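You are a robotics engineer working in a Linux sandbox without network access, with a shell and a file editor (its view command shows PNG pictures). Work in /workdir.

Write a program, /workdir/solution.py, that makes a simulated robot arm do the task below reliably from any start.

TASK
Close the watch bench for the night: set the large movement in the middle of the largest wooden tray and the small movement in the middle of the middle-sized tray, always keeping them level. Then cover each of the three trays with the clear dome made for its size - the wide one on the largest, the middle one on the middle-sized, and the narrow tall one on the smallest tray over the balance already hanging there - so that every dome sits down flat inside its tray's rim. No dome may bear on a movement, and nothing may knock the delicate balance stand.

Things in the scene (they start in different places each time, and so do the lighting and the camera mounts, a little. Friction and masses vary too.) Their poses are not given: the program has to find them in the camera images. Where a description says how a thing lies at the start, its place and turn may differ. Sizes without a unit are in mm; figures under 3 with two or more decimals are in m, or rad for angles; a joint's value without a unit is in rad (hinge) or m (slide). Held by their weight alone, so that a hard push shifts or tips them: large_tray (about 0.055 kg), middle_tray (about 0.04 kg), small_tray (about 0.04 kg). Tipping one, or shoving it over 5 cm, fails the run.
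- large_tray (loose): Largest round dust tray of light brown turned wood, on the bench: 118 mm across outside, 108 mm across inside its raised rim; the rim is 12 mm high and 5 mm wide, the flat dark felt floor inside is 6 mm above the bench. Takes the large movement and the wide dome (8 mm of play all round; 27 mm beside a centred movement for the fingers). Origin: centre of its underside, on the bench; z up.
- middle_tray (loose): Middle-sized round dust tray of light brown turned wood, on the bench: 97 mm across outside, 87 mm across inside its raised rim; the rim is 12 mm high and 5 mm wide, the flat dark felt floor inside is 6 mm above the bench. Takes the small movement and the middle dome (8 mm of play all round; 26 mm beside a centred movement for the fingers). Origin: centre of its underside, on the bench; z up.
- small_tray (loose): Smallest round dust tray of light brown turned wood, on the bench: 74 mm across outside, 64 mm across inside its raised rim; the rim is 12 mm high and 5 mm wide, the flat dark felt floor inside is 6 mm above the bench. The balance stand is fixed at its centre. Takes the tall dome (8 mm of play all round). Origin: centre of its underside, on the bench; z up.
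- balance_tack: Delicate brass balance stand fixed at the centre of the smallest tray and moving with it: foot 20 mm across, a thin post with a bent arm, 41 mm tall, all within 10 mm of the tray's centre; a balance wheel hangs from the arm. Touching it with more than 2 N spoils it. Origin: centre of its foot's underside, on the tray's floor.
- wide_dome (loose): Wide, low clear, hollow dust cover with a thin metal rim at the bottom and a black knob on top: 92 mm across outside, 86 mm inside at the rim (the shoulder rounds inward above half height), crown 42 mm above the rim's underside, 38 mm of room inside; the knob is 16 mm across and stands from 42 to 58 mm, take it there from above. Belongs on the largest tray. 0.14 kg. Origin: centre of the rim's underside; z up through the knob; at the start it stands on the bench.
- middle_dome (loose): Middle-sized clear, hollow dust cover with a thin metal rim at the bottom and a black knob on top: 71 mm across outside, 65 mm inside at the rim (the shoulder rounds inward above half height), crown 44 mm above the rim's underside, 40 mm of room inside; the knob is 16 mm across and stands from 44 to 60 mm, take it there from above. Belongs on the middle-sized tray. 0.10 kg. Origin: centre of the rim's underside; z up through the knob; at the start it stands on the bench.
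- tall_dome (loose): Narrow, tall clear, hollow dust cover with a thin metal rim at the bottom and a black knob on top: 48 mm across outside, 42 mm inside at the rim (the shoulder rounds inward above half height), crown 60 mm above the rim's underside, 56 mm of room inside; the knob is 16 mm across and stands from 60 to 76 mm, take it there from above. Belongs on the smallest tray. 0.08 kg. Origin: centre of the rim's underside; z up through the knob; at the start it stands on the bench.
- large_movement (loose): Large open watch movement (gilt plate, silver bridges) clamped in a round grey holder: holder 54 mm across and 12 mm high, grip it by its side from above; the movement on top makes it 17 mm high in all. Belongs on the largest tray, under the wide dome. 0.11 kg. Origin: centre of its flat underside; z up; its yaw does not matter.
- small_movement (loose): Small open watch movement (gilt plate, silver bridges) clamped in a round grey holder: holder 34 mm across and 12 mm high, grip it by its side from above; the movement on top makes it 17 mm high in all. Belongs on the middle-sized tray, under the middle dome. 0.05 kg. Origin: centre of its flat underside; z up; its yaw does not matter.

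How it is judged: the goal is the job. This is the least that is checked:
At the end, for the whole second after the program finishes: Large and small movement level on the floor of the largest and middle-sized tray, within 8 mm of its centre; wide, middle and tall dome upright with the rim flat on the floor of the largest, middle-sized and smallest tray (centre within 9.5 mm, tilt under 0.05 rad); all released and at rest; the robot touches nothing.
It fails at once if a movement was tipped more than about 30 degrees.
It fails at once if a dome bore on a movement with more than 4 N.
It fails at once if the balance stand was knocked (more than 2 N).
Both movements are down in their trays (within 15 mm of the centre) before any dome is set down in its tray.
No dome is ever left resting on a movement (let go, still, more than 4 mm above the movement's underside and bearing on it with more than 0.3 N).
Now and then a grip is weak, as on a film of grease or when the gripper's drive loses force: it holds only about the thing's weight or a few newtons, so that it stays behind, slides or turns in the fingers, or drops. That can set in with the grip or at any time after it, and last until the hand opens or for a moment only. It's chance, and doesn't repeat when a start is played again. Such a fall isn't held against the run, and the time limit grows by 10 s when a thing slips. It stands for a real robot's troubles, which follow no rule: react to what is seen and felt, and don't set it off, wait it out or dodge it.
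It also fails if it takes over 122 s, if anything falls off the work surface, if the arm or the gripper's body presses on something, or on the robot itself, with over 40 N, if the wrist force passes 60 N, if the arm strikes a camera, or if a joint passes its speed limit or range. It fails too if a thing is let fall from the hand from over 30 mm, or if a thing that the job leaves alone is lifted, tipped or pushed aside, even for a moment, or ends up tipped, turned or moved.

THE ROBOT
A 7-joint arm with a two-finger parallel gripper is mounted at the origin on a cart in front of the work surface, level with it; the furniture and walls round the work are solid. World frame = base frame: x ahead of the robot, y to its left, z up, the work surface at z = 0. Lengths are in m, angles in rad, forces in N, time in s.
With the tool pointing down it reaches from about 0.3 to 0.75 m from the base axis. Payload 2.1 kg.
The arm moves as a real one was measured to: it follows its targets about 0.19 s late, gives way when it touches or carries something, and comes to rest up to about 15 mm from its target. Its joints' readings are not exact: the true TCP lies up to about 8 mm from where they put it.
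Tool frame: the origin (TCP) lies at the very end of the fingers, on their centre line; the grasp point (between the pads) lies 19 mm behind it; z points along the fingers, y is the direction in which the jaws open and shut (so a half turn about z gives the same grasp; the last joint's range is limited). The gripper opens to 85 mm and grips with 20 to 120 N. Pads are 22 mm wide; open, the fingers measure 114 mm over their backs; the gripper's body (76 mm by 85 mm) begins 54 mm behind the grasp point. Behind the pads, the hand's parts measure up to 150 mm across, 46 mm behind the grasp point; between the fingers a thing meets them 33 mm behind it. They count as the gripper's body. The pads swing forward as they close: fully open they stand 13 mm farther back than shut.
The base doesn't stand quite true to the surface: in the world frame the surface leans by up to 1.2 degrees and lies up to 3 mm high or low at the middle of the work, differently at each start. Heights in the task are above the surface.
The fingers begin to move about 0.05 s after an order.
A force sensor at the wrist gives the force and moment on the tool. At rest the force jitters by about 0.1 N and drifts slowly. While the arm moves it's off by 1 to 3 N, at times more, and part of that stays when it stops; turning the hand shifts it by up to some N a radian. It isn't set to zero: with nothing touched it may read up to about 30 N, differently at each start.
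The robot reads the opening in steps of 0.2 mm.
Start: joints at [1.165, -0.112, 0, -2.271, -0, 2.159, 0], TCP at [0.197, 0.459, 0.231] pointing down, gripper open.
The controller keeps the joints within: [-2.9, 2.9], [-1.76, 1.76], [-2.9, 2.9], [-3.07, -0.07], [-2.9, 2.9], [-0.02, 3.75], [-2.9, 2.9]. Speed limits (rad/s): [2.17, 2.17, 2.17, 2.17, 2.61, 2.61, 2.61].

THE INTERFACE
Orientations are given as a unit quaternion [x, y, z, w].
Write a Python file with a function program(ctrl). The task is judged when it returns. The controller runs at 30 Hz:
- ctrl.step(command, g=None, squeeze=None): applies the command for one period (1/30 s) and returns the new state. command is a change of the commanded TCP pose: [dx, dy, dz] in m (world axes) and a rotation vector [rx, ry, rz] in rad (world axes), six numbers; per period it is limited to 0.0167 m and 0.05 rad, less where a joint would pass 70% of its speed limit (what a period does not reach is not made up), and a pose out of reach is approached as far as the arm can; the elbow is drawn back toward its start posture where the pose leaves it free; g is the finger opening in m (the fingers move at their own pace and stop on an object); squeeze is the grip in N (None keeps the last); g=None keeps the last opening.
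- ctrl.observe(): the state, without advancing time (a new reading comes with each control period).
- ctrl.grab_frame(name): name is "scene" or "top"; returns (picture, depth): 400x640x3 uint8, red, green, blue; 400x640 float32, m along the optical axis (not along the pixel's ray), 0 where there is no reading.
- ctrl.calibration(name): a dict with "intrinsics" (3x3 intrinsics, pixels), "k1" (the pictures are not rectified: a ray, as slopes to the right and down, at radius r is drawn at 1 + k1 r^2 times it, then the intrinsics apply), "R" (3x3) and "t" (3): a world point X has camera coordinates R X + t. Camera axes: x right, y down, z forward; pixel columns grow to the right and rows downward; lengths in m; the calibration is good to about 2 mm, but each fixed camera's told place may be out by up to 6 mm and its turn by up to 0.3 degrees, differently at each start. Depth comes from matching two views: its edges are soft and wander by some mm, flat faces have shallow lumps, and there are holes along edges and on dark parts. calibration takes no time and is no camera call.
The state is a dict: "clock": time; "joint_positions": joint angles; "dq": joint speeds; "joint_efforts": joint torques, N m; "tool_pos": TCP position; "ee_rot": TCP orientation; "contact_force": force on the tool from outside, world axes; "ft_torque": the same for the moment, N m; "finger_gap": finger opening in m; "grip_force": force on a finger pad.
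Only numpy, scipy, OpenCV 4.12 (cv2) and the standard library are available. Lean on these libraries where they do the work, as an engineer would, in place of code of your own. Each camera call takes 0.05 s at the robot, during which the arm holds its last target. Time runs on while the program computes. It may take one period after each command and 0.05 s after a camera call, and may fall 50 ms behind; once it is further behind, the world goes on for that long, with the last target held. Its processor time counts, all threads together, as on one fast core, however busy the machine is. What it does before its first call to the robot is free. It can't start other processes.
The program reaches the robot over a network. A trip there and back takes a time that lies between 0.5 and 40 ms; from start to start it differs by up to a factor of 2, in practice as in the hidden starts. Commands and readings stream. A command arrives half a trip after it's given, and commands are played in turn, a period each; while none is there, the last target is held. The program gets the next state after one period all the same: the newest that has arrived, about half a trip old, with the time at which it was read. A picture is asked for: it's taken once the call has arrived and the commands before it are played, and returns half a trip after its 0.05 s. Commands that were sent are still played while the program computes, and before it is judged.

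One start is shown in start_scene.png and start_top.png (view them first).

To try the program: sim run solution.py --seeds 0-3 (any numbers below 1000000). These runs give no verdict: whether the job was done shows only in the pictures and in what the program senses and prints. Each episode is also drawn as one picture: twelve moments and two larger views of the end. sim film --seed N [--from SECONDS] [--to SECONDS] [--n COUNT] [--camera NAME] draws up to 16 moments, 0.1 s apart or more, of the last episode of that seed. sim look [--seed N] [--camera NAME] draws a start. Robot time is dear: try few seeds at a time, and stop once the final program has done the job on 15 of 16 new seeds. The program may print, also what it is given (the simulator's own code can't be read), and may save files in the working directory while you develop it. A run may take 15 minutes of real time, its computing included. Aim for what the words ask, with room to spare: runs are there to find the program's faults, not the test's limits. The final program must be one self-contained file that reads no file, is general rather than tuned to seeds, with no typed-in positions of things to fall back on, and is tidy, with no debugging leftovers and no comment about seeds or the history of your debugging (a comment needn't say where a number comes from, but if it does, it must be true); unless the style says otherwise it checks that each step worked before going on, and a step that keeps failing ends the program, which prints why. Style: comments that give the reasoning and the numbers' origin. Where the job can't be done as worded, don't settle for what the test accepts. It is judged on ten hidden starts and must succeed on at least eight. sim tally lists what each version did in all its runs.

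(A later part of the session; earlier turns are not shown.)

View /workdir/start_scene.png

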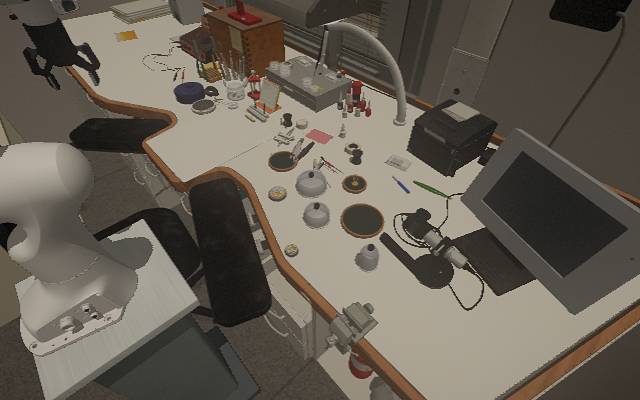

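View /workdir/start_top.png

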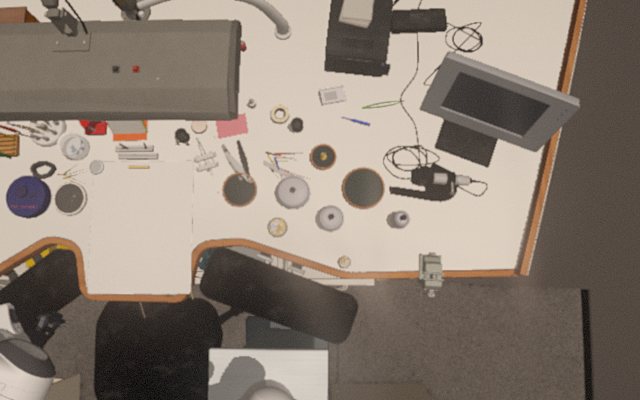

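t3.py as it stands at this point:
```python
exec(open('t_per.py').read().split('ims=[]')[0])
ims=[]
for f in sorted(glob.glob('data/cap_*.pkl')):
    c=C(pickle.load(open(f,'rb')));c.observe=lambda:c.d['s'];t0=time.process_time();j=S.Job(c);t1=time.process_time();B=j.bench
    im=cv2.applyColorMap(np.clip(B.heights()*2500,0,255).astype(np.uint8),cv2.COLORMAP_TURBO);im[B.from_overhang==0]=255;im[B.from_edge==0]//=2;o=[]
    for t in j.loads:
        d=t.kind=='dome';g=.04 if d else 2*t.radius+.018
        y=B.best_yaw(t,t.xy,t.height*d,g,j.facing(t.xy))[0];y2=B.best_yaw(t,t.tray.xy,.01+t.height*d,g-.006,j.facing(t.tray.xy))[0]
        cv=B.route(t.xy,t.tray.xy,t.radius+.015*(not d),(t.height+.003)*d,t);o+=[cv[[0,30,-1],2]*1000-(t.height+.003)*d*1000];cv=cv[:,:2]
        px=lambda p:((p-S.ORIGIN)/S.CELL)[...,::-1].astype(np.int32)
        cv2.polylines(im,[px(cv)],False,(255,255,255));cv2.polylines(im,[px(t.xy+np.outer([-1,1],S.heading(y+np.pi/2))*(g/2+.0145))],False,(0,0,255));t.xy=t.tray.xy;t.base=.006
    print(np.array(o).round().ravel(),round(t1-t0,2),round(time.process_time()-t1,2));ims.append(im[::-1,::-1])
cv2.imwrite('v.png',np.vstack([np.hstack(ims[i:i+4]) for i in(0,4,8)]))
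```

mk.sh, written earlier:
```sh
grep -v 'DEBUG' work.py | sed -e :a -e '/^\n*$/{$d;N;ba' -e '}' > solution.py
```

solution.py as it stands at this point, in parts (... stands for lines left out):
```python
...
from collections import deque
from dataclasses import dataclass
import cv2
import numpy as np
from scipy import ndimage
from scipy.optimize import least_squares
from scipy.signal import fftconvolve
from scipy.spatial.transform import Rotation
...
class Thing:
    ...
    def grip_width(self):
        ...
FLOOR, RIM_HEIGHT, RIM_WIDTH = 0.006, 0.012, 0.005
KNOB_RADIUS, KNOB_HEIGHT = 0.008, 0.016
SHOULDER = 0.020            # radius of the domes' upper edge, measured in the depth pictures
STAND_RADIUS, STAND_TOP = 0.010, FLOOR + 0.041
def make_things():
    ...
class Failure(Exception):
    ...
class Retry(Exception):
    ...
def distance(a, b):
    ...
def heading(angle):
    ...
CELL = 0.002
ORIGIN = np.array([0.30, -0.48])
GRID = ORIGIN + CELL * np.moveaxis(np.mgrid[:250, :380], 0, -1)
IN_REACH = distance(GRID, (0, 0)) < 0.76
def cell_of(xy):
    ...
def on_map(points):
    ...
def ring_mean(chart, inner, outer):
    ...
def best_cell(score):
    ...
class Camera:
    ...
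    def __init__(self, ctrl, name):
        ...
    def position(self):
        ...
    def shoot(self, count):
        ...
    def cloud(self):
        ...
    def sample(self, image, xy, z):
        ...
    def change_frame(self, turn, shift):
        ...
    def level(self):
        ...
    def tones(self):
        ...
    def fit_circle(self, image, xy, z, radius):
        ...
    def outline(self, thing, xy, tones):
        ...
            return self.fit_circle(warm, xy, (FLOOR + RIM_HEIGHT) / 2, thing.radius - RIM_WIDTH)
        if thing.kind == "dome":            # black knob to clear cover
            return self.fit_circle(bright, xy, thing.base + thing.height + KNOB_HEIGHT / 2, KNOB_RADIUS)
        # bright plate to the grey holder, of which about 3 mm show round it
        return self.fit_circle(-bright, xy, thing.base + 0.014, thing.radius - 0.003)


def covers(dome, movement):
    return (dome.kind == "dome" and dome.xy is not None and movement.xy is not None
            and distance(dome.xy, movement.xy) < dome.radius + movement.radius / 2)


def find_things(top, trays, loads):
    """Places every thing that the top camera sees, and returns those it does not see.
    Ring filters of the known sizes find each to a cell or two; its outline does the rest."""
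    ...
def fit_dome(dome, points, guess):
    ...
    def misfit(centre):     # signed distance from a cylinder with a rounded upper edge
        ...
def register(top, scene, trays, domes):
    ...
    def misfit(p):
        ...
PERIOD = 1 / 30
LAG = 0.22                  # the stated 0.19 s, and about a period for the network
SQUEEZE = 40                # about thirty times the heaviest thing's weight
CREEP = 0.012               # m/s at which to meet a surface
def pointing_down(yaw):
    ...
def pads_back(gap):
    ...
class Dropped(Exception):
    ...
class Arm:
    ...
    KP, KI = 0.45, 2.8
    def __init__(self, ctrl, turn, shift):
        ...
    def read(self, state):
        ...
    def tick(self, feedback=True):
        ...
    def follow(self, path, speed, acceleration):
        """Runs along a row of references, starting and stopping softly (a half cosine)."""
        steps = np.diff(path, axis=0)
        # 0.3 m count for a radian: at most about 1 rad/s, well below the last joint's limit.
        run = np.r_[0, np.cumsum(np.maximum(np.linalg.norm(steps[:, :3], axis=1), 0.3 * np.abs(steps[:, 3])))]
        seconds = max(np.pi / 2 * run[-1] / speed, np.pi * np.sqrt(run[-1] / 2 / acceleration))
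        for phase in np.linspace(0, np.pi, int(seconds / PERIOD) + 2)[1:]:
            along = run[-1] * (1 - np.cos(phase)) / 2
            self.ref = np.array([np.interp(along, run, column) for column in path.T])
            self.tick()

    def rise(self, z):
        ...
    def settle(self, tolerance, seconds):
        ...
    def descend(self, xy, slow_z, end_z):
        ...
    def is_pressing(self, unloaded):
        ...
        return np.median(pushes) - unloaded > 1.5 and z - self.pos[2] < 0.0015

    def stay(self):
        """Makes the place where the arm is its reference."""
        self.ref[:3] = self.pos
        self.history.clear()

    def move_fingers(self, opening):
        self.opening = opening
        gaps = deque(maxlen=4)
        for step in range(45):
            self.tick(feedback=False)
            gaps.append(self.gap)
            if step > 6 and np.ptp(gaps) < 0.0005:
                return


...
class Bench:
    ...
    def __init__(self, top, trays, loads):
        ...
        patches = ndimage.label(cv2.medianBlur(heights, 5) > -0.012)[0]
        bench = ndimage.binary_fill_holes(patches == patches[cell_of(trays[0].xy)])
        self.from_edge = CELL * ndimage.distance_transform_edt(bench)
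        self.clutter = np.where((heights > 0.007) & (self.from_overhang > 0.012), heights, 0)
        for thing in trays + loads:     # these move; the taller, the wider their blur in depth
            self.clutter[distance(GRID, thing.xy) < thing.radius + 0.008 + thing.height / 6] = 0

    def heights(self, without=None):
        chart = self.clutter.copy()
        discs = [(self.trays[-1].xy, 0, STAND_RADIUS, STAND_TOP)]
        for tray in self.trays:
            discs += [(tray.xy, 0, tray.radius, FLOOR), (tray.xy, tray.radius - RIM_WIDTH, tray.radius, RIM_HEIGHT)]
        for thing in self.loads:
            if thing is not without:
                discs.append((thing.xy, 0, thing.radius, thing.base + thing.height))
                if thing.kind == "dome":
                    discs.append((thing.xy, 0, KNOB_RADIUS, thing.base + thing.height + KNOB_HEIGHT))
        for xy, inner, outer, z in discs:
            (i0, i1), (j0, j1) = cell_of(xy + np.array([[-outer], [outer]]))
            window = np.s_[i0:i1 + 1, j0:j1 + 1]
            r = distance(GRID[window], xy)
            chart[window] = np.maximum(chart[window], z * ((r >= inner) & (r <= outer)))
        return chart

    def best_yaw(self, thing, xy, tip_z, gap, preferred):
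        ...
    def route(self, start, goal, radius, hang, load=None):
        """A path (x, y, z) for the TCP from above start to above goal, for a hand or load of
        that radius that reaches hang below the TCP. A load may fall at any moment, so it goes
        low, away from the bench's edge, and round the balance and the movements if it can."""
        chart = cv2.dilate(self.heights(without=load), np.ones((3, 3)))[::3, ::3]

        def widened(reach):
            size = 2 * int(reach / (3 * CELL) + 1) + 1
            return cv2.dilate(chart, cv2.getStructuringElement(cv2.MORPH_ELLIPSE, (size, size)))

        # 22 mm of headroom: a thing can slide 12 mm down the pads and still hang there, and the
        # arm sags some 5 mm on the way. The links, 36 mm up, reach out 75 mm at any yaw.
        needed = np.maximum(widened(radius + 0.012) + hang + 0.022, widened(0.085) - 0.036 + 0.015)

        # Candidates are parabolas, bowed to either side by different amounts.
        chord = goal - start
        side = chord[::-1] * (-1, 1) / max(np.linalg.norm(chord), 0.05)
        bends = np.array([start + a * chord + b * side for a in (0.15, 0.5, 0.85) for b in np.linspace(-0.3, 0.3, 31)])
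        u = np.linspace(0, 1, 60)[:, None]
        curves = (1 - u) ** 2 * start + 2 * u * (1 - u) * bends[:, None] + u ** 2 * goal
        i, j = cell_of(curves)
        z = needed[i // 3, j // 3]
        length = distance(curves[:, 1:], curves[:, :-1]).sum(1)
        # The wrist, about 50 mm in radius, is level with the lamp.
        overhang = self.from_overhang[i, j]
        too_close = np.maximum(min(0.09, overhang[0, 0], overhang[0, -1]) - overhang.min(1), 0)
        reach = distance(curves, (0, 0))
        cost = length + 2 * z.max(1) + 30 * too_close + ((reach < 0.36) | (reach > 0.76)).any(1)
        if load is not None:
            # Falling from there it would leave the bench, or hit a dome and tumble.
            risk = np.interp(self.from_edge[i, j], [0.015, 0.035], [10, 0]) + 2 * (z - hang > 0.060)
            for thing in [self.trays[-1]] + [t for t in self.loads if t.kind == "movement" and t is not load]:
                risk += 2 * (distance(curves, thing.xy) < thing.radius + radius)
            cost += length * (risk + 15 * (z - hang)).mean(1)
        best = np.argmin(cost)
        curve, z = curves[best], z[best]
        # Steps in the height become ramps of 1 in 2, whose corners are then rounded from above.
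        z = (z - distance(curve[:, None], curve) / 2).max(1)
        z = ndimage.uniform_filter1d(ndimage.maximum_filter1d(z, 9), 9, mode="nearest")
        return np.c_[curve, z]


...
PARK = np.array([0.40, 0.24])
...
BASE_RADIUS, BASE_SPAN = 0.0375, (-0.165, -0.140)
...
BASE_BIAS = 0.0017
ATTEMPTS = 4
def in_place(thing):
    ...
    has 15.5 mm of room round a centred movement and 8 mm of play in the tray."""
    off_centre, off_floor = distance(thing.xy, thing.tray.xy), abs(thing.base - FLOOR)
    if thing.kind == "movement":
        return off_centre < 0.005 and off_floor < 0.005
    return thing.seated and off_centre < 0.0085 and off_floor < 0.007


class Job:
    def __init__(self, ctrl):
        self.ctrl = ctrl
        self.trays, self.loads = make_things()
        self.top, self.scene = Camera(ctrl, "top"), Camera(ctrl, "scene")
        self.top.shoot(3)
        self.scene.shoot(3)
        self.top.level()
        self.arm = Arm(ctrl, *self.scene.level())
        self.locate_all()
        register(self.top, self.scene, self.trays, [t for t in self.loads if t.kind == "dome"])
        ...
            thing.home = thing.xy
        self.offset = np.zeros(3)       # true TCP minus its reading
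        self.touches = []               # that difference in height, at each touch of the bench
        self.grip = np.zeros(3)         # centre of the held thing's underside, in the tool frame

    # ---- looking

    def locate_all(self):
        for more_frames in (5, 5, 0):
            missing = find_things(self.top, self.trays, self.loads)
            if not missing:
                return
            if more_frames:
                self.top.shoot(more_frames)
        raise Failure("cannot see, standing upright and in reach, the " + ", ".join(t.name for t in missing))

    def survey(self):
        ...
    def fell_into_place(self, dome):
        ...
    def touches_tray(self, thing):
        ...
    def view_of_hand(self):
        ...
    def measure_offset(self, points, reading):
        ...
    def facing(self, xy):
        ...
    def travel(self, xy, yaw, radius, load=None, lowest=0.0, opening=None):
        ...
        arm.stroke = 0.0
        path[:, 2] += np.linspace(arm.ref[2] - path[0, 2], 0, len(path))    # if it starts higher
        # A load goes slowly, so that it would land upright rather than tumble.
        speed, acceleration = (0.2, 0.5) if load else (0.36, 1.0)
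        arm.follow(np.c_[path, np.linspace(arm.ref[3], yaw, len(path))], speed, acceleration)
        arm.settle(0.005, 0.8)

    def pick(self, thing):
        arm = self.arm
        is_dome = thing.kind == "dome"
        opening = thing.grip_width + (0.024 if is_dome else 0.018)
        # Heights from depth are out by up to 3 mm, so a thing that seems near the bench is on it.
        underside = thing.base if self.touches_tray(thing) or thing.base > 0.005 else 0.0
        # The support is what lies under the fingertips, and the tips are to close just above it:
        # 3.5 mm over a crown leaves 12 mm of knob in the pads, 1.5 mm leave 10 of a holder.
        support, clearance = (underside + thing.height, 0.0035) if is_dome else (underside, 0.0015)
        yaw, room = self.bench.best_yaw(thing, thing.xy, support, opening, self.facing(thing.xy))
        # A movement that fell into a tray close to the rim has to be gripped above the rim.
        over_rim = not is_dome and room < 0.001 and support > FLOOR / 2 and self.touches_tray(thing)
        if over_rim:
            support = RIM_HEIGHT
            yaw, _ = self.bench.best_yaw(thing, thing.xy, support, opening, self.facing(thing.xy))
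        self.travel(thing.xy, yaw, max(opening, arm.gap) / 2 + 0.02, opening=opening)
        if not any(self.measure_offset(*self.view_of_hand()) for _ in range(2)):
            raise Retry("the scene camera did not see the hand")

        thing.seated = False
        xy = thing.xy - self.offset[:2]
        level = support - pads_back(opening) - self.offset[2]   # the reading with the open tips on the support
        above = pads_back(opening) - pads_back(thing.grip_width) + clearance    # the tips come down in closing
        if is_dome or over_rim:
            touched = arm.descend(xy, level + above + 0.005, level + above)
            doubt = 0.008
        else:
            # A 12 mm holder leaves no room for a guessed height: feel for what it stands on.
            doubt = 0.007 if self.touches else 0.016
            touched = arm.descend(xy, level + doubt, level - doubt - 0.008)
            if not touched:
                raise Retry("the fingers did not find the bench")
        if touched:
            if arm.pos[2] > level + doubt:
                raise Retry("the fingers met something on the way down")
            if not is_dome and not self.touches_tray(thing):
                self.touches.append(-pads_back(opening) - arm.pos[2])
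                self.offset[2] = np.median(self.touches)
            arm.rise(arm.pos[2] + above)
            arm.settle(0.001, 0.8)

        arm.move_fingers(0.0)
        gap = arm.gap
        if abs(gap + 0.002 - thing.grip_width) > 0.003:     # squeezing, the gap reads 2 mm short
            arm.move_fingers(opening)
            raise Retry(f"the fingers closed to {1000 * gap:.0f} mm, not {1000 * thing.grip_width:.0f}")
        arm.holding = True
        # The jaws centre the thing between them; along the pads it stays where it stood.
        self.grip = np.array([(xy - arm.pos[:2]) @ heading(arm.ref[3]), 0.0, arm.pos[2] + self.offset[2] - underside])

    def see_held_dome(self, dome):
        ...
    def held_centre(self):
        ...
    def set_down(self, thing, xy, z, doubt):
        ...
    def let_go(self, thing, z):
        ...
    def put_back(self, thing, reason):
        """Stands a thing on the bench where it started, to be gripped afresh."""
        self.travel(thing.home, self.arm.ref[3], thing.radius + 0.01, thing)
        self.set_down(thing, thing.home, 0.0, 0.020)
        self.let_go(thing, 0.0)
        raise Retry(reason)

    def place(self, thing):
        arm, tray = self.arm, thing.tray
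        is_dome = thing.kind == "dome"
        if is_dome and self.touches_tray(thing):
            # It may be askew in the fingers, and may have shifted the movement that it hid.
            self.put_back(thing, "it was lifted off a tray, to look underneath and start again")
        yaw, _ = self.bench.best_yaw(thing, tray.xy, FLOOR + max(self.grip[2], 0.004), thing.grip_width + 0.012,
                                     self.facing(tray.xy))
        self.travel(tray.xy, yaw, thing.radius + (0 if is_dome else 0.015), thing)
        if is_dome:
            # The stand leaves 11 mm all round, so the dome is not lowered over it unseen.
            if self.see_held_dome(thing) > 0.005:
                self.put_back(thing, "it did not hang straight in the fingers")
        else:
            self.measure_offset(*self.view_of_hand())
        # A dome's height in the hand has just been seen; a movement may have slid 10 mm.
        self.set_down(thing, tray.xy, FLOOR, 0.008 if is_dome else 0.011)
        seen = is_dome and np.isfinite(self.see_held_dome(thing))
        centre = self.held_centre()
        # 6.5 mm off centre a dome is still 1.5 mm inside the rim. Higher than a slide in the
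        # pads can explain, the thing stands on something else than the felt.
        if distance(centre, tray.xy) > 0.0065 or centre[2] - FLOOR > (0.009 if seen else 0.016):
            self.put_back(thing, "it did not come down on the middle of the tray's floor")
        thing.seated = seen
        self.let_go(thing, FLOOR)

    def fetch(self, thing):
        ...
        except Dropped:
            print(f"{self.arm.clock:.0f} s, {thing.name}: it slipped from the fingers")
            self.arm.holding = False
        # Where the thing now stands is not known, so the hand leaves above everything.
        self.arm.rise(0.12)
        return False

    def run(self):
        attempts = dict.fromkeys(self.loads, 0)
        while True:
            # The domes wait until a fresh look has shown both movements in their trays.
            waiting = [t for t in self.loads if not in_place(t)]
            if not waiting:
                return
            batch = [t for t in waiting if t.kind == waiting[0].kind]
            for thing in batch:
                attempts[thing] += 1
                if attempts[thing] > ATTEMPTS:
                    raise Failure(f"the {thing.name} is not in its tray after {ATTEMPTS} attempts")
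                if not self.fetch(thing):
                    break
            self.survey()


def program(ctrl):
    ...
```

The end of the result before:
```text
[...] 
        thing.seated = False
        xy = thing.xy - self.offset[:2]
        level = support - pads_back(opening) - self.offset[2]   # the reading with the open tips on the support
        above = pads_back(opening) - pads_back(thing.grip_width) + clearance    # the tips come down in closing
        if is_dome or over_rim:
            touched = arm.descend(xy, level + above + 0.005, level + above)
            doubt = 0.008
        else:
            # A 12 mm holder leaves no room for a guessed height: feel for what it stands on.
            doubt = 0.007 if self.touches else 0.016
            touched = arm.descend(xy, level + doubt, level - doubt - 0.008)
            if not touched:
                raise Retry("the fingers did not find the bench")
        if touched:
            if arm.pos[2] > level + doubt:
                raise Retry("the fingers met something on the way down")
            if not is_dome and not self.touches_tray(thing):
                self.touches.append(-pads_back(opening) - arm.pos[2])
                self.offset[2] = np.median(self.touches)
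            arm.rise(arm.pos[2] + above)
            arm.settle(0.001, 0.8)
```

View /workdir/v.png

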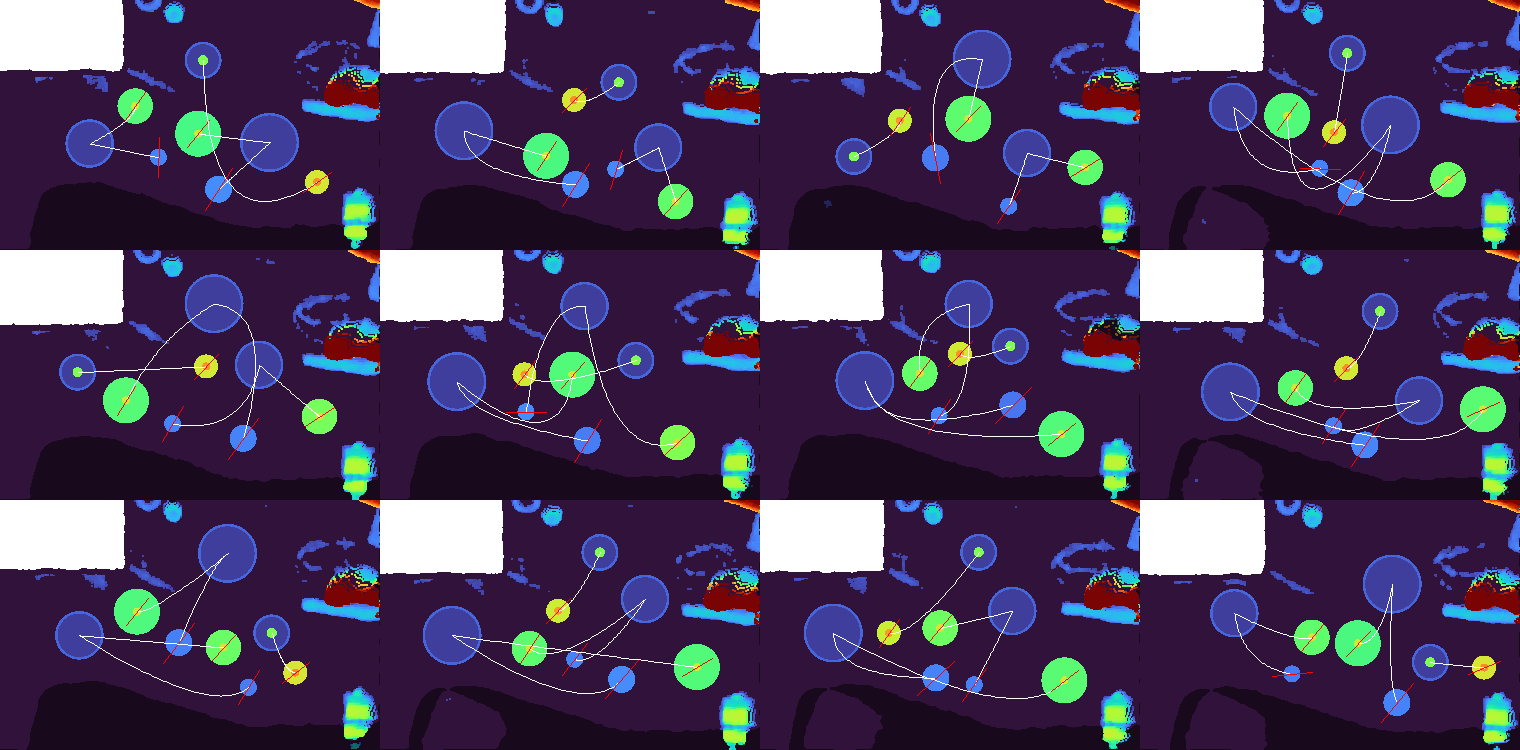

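```bash
cd /workdir; python3 - <<'E'
exec(open('ed.py').read())
between("        # Candidates are parabolas","        u = np.linspace(0, 1, 60)","""        # Candidates are parabolas, bowed to either side by up to 0.15 m; less on a short hop.
        chord = goal - start
        side = chord[::-1] * (-1, 1) * 0.3 / max(np.linalg.norm(chord), 0.3)
        bends = np.array([start + a * chord + b * side for a in (0.15, 0.5, 0.85) for b in np.linspace(-1, 1, 31)])
""")
rep("        length = distance(curves[:, 1:], curves[:, :-1]).sum(1)\n","        lengths = np.linalg.norm(np.gradient(curves, axis=1), axis=-1)\n")
rep("        cost = length + 2 * z.max(1)","        # Costs are in metres of detour worth making.\n        cost = lengths.sum(1) + 2 * z.max(1)")
rep("cost += length * (risk + 15 * (z - hang)).mean(1)","cost += (lengths * (risk + 15 * (z - hang))).sum(1)")
rep("""class Job:
    def __init__(self, ctrl):
""",'''class Job:
    """What is known of the bench and the hand, and the steps of the work."""

    def __init__(self, ctrl):
''')
rep("def covers(dome, movement):\n",'def covers(dome, movement):\n    """Whether a dome stands over most of the place where a movement last was."""\n')
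rep("    def locate_all(self):\n",'    def locate_all(self):\n        """Finds all eight things, with more frames if the first do not do."""\n')
rep("    def pick(self, thing):\n",'    def pick(self, thing):\n        """Grips a movement by its holder or a dome by its knob, from above."""\n')
rep("    def place(self, thing):\n",'    def place(self, thing):\n        """Carries the held thing to its tray and releases it only when it stands there."""\n')
rep("    def run(self):\n",'    def run(self):\n        """Works until a look from above shows everything in its place."""\n')
rep("    def move_fingers(self, opening):\n",'    def move_fingers(self, opening):\n        """Orders an opening and waits until the fingers have stopped."""\n')
rep("    def heights(self, without=None):\n",'    def heights(self, without=None):\n        """The height map with the things where they now are, less the one being handled."""\n')
rep("        # 0.3 m count for a radian: at most about 1 rad/s,","        # A radian counts as 0.3 m: at most 1.2 rad/s,")
save()
E
sh mk.sh; OMP_NUM_THREADS=1 python3 t3.py work | tail -3; sed -n '/def see_held_dome/,$p' solution.py; time sim run solution.py --seeds 100-103
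```

```text
[22. 66. 52. 38. 32. 34. 22. 72. 52. 22. 22. 45. 29. 60. 69.] 1.38 0.14
[39. 52. 39. 24. 34. 34. 22. 79. 68. 22. 45. 45. 22. 63. 69.] 1.08 0.15
[51. 79. 53. 66. 45. 34. 66. 50. 45. 22. 45. 45. 49. 69. 69.] 1.17 0.2
    def see_held_dome(self, dome):
        """Measures the dome's place in the hand. Returns how far it has swung along the
        pads (the only way that it can), or infinity if no upright dome is there."""
        points, reading = self.view_of_hand()
        self.measure_offset(points, reading)
        expected = reading + self.offset + self.arm.rot.apply(self.grip)
        centre = expected
        for _ in range(2):
            centre, share = fit_dome(dome, points, centre)
        if share < 0.5:
            return np.inf
        self.grip = self.arm.rot.inv().apply(centre - reading - self.offset)
        return abs((centre - expected)[:2] @ heading(self.arm.ref[3]))

    def held_centre(self):
        return self.arm.pos + self.offset + self.arm.rot.apply(self.grip)

    def set_down(self, thing, xy, z, doubt):
        """Lowers the held thing onto xy at height z until it touches, creeping the last doubt."""
        goal = np.r_[xy, z] - pointing_down(self.arm.ref[3]).apply(self.grip) - self.offset
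        if not self.arm.descend(goal[:2], goal[2] + doubt, goal[2] - 0.010):
            self.let_go(thing, z)       # 10 mm too low already: nothing can fall from here
            raise Retry("nothing touched down")

    def let_go(self, thing, z):
        """Notes where the thing is and opens: round a movement by only 6 mm a side, since the
        14.5 mm thick fingers have 26 mm between it and the tray's rim."""
        arm = self.arm
        thing.xy, thing.base = self.held_centre()[:2], z
        opening = thing.grip_width + (0.022 if thing.kind == "dome" else 0.012)
        arm.holding = False
        arm.move_fingers(opening)
        if arm.gap < opening - 0.004:
            raise Failure(f"the fingers do not open to release the {thing.name}")

    def put_back(self, thing, reason):
        """Stands a thing on the bench where it started, to be gripped afresh."""
        self.travel(thing.home, self.arm.ref[3], thing.radius + 0.01, thing)
        self.set_down(thing, thing.home, 0.0, 0.020)
        self.let_go(thing, 0.0)
        raise Retry(reason)

    def place(self, thing):
        """Carries the held thing to its tray and releases it only when it stands there."""
        arm, tray = self.arm, thing.tray
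        is_dome = thing.kind == "dome"
        if is_dome and self.touches_tray(thing):
            # It may be askew in the fingers, and may have shifted the movement that it hid.
            self.put_back(thing, "it was lifted off a tray, to look underneath and start again")
        yaw, _ = self.bench.best_yaw(thing, tray.xy, FLOOR + max(self.grip[2], 0.004), thing.grip_width + 0.012,
                                     self.facing(tray.xy))
        self.travel(tray.xy, yaw, thing.radius + (0 if is_dome else 0.015), thing)
        if is_dome:
            # The stand leaves 11 mm all round, so the dome is not lowered over it unseen.
            if self.see_held_dome(thing) > 0.005:
                self.put_back(thing, "it did not hang straight in the fingers")
        else:
            self.measure_offset(*self.view_of_hand())
        # A dome's height in the hand has just been seen; a movement may have slid 10 mm.
        self.set_down(thing, tray.xy, FLOOR, 0.008 if is_dome else 0.011)
        seen = is_dome and np.isfinite(self.see_held_dome(thing))
        centre = self.held_centre()
        # 6.5 mm off centre a dome is still 1.5 mm inside the rim. Higher than a slide in the
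        # pads can explain, the thing stands on something else than the felt.
        if distance(centre, tray.xy) > 0.0065 or centre[2] - FLOOR > (0.009 if seen else 0.016):
            self.put_back(thing, "it did not come down on the middle of the tray's floor")
        thing.seated = seen
        self.let_go(thing, FLOOR)

    def fetch(self, thing):
        """One attempt at a thing; returns whether it went as planned."""
        try:
            self.pick(thing)
            self.place(thing)
            return True
        except Retry as trouble:
            print(f"{self.arm.clock:.0f} s, {thing.name}: {trouble}")
        except Dropped:
            print(f"{self.arm.clock:.0f} s, {thing.name}: it slipped from the fingers")
            self.arm.holding = False
        # Where the thing now stands is not known, so the hand leaves above everything.
        self.arm.rise(0.12)
        return False

    def run(self):
        """Works until a look from above shows everything in its place."""
        attempts = dict.fromkeys(self.loads, 0)
        while True:
            # The domes wait until a fresh look has shown both movements in their trays.
            waiting = [t for t in self.loads if not in_place(t)]
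            if not waiting:
                return
            batch = [t for t in waiting if t.kind == waiting[0].kind]
            for thing in batch:
                attempts[thing] += 1
                if attempts[thing] > ATTEMPTS:
                    raise Failure(f"the {thing.name} is not in its tray after {ATTEMPTS} attempts")
                if not self.fetch(thing):
                    break
            self.survey()


def program(ctrl):
    try:
        job = Job(ctrl)
        job.run()
    except Failure as reason:
        print(f"Stopped: {reason}.")
    else:
        print("Done. Last seen off their trays' centres by: "
              + ", ".join(f"{t.name} {1000 * distance(t.xy, t.tray.xy):.1f} mm" for t in job.loads))
seed 100: ran (66.26 s, 0.34 s of it while the program computed)
  peaks (forces smoothed over 0.04 s; joint_speed as a share of its limit): {'wrist_N': 9.22, 'joint_speed': 0.54}
  printed:
    Done. Last seen off their trays' centres by: large movement 1.9 mm, small movement 2.4 mm, wide dome 2.3 mm, middle dome 2.8 mm, tall dome 1.1 mm
seed 101: ran (62.72 s, 0.28 s of it while the program computed)
  peaks (forces smoothed over 0.04 s; joint_speed as a share of its limit): {'wrist_N': 11.41, 'joint_speed': 0.42}
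  printed:
    Done. Last seen off their trays' centres by: large movement 1.2 mm, small movement 1.8 mm, wide dome 2.1 mm, middle dome 0.7 mm, tall dome 1.4 mm
seed 102: ran (63.55 s, 0.21 s of it while the program computed)
  peaks (forces smoothed over 0.04 s; joint_speed as a share of its limit): {'wrist_N': 8.88, 'joint_speed': 0.41}
  printed:
    Done. Last seen off their trays' centres by: large movement 2.2 mm, small movement 1.9 mm, wide dome 1.2 mm, middle dome 2.9 mm, tall dome 2.8 mm
seed 103: ran (62.7 s, 0.38 s of it while the program computed)
  peaks (forces smoothed over 0.04 s; joint_speed as a share of its limit): {'wrist_N': 11.57, 'joint_speed': 0.58}
  printed:
    Done. Last seen off their trays' centres by: large movement 0.8 mm, small movement 0.2 mm, wide dome 1.6 mm, middle dome 1.2 mm, tall dome 1.8 mm
seed 100 drawn, picture: /workdir/pics/film_30_100.png
seed 101 drawn, picture: /workdir/pics/film_30_101.png
seed 102 drawn, picture: /workdir/pics/film_30_102.png
seed 103 drawn, picture: /workdir/pics/film_30_103.png
4 run

real	15m48.093s
user	0m0.093s
sys	0m0.024s
```

View /workdir/pics/film_30_100.png

```bash
cd /workdir; time sim run solution.py --seeds 104-109
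```

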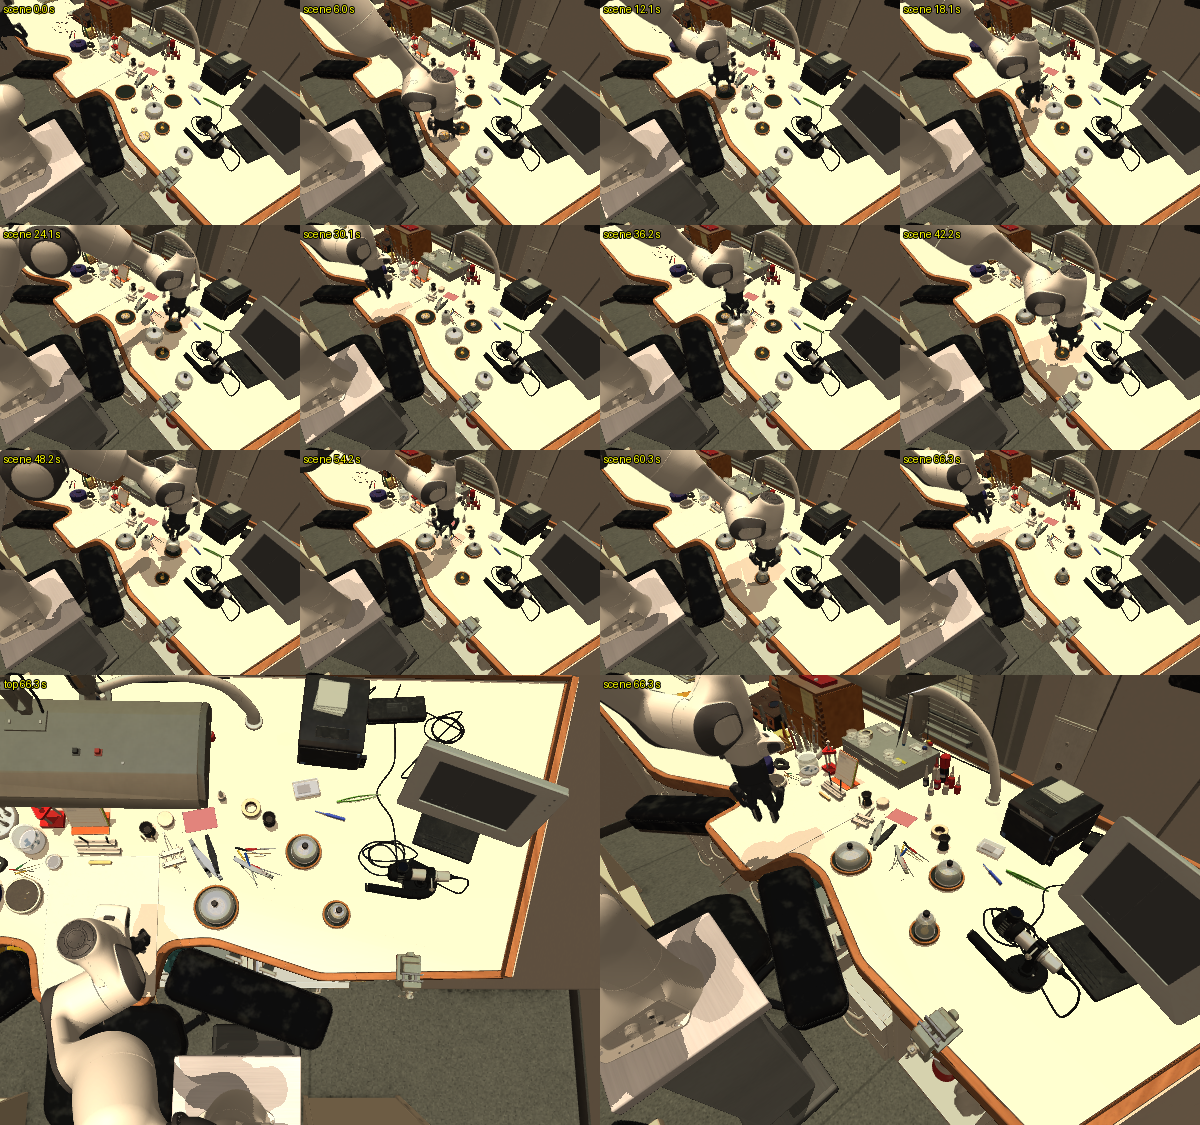

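```text
seed 104: ran (62.48 s, 0.27 s of it while the program computed)
  peaks (forces smoothed over 0.04 s; joint_speed as a share of its limit): {'wrist_N': 9.88, 'joint_speed': 0.62}
  printed:
    Done. Last seen off their trays' centres by: large movement 2.5 mm, small movement 2.9 mm, wide dome 1.8 mm, middle dome 1.3 mm, tall dome 2.2 mm
seed 105: ran (62.97 s, 0.37 s of it while the program computed)
  peaks (forces smoothed over 0.04 s; joint_speed as a share of its limit): {'wrist_N': 9.95, 'joint_speed': 0.54}
  printed:
    Done. Last seen off their trays' centres by: large movement 1.6 mm, small movement 1.0 mm, wide dome 0.9 mm, middle dome 0.4 mm, tall dome 3.9 mm
seed 106: ran (62.81 s, 0.34 s of it while the program computed)
  peaks (forces smoothed over 0.04 s; joint_speed as a share of its limit): {'wrist_N': 10.33, 'joint_speed': 0.37}
  printed:
    Done. Last seen off their trays' centres by: large movement 1.0 mm, small movement 2.1 mm, wide dome 1.6 mm, middle dome 1.6 mm, tall dome 1.6 mm
seed 107: ran (71.88 s, 0.42 s of it while the program computed)
  peaks (forces smoothed over 0.04 s; joint_speed as a share of its limit): {'wrist_N': 11.48, 'joint_speed': 0.37}
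  printed:
    34 s, wide dome: it slipped from the fingers
    Done. Last seen off their trays' centres by: large movement 1.7 mm, small movement 2.7 mm, wide dome 3.0 mm, middle dome 2.4 mm, tall dome 2.3 mm
seed 108: ran (62.9 s, 0.23 s of it while the program computed)
  peaks (forces smoothed over 0.04 s; joint_speed as a share of its limit): {'wrist_N': 9.62, 'joint_speed': 0.43}
  printed:
    Done. Last seen off their trays' centres by: large movement 1.1 mm, small movement 2.3 mm, wide dome 3.3 mm, middle dome 1.2 mm, tall dome 2.0 mm
seed 109: ran (66.27 s, 0.37 s of it while the program computed)
  peaks (forces smoothed over 0.04 s; joint_speed as a share of its limit): {'wrist_N': 9.37, 'joint_speed': 0.45}
  printed:
    Done. Last seen off their trays' centres by: large movement 1.7 mm, small movement 1.8 mm, wide dome 2.8 mm, middle dome 2.1 mm, tall dome 0.3 mm
seed 104 drawn, picture: /workdir/pics/film_36_104.png
seed 105 drawn, picture: /workdir/pics/film_36_105.png
seed 106 drawn, picture: /workdir/pics/film_36_106.png
seed 107 drawn, picture: /workdir/pics/film_36_107.png
seed 108 drawn, picture: /workdir/pics/film_36_108.png
seed 109 drawn, picture: /workdir/pics/film_36_109.png
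6 run

real	19m1.678s
user	0m0.067s
sys	0m0.018s
```

```bash
cd /workdir; time sim run solution.py --seeds 110-115; sim tally
python3 - <<'E'
import glob,cv2,numpy as np
ims=[]
for s in range(100,116):
    im=cv2.imread(sorted(glob.glob('/workdir/pics/film_*_%d.png'%s))[-1])[810:990,165:425]
    im=cv2.resize(im,None,fx=1.8,fy=1.8,interpolation=cv2.INTER_CUBIC);cv2.putText(im,str(s),(5,20),0,.7,(255,0,0),2);ims.append(im)
cv2.imwrite('/workdir/v.png',np.vstack([np.hstack(ims[i:i+4]) for i in range(0,16,4)]))
E
```

View /workdir/v.png

```text
seed 110: ran (60.5 s, 0.21 s of it while the program computed)
  peaks (forces smoothed over 0.04 s; joint_speed as a share of its limit): {'wrist_N': 10.73, 'joint_speed': 0.34}
  printed:
    Done. Last seen off their trays' centres by: large movement 2.1 mm, small movement 1.0 mm, wide dome 2.7 mm, middle dome 0.8 mm, tall dome 1.3 mm
seed 111: ran (68.26 s, 0.33 s of it while the program computed)
  peaks (forces smoothed over 0.04 s; joint_speed as a share of its limit): {'wrist_N': 10.82, 'joint_speed': 0.51}
  printed:
    Done. Last seen off their trays' centres by: large movement 1.2 mm, small movement 3.7 mm, wide dome 2.3 mm, middle dome 1.3 mm, tall dome 0.7 mm
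seed 112: ran (66.15 s, 0.29 s of it while the program computed)
  peaks (forces smoothed over 0.04 s; joint_speed as a share of its limit): {'wrist_N': 10.28, 'joint_speed': 0.45}
  printed:
    Done. Last seen off their trays' centres by: large movement 2.1 mm, small movement 2.8 mm, wide dome 1.9 mm, middle dome 2.0 mm, tall dome 1.2 mm
seed 113: ran (60.62 s, 0.23 s of it while the program computed)
  peaks (forces smoothed over 0.04 s; joint_speed as a share of its limit): {'wrist_N': 9.08, 'joint_speed': 0.47}
  printed:
    Done. Last seen off their trays' centres by: large movement 1.1 mm, small movement 1.5 mm, wide dome 2.4 mm, middle dome 2.7 mm, tall dome 1.1 mm
seed 114: ran (68.89 s, 0.22 s of it while the program computed)
  peaks (forces smoothed over 0.04 s; joint_speed as a share of its limit): {'wrist_N': 9.78, 'joint_speed': 0.54}
  printed:
    54 s, tall dome: it slipped from the fingers
    Done. Last seen off their trays' centres by: large movement 1.0 mm, small movement 2.2 mm, wide dome 2.5 mm, middle dome 2.4 mm, tall dome 1.8 mm
seed 115: ran (63.7 s, 0.29 s of it while the program computed)
  peaks (forces smoothed over 0.04 s; joint_speed as a share of its limit): {'wrist_N': 11.76, 'joint_speed': 0.46}
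  printed:
    Done. Last seen off their trays' centres by: large movement 1.7 mm, small movement 1.9 mm, wide dome 3.0 mm, middle dome 3.6 mm, tall dome 0.2 mm
seed 110 drawn, picture: /workdir/pics/film_42_110.png
seed 111 drawn, picture: /workdir/pics/film_42_111.png
seed 112 drawn, picture: /workdir/pics/film_42_112.png
seed 113 drawn, picture: /workdir/pics/film_42_113.png
seed 114 drawn, picture: /workdir/pics/film_42_114.png
seed 115 drawn, picture: /workdir/pics/film_42_115.png
6 run
version 1, cap.py: 12 runs, on seeds 0-11; peak wrist force 0 N, highest fall 0 mm
version 2, exp1.py: 2 runs, on seeds 0-1; peak wrist force 10 N, highest fall 0 mm
version 3, dev.py: 2 runs, on seeds 0-1; peak wrist force 19 N, highest fall 0 mm
version 4, dev.py: 2 runs, on seeds 0-1; peak wrist force 10 N, highest fall 0 mm
version 5, dev.py: 4 runs, on seeds 2-5; peak wrist force 12 N, highest fall 0 mm
version 6, fault.py: 4 runs, on seeds 0-3; peak wrist force 12 N, highest fall 60 mm
version 7, solution.py as it stands: 16 runs, on seeds 100-115; peak wrist force 12 N, highest fall 0 mm

real	19m39.002s
user	0m0.104s
sys	0m0.013s
```

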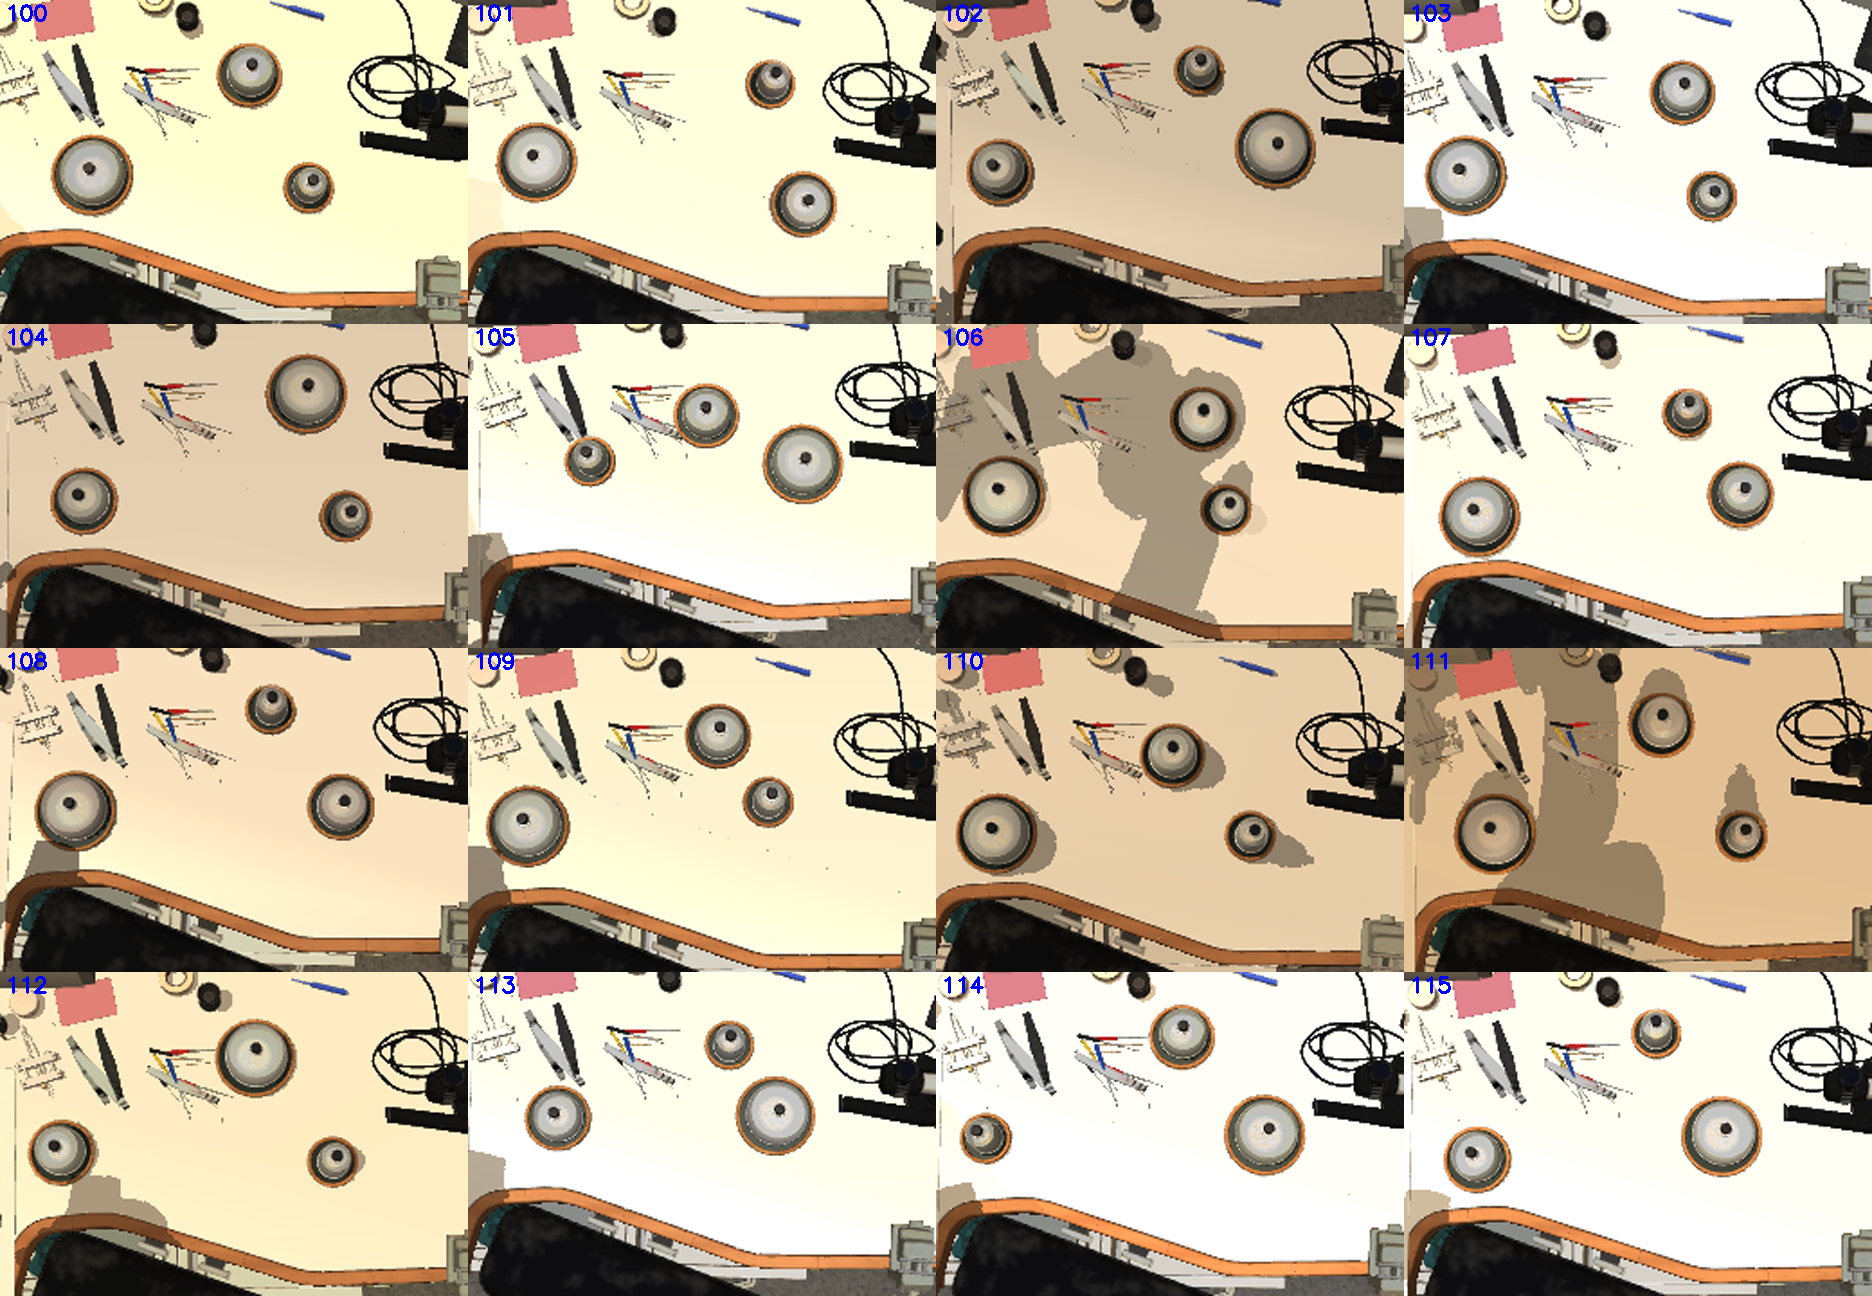

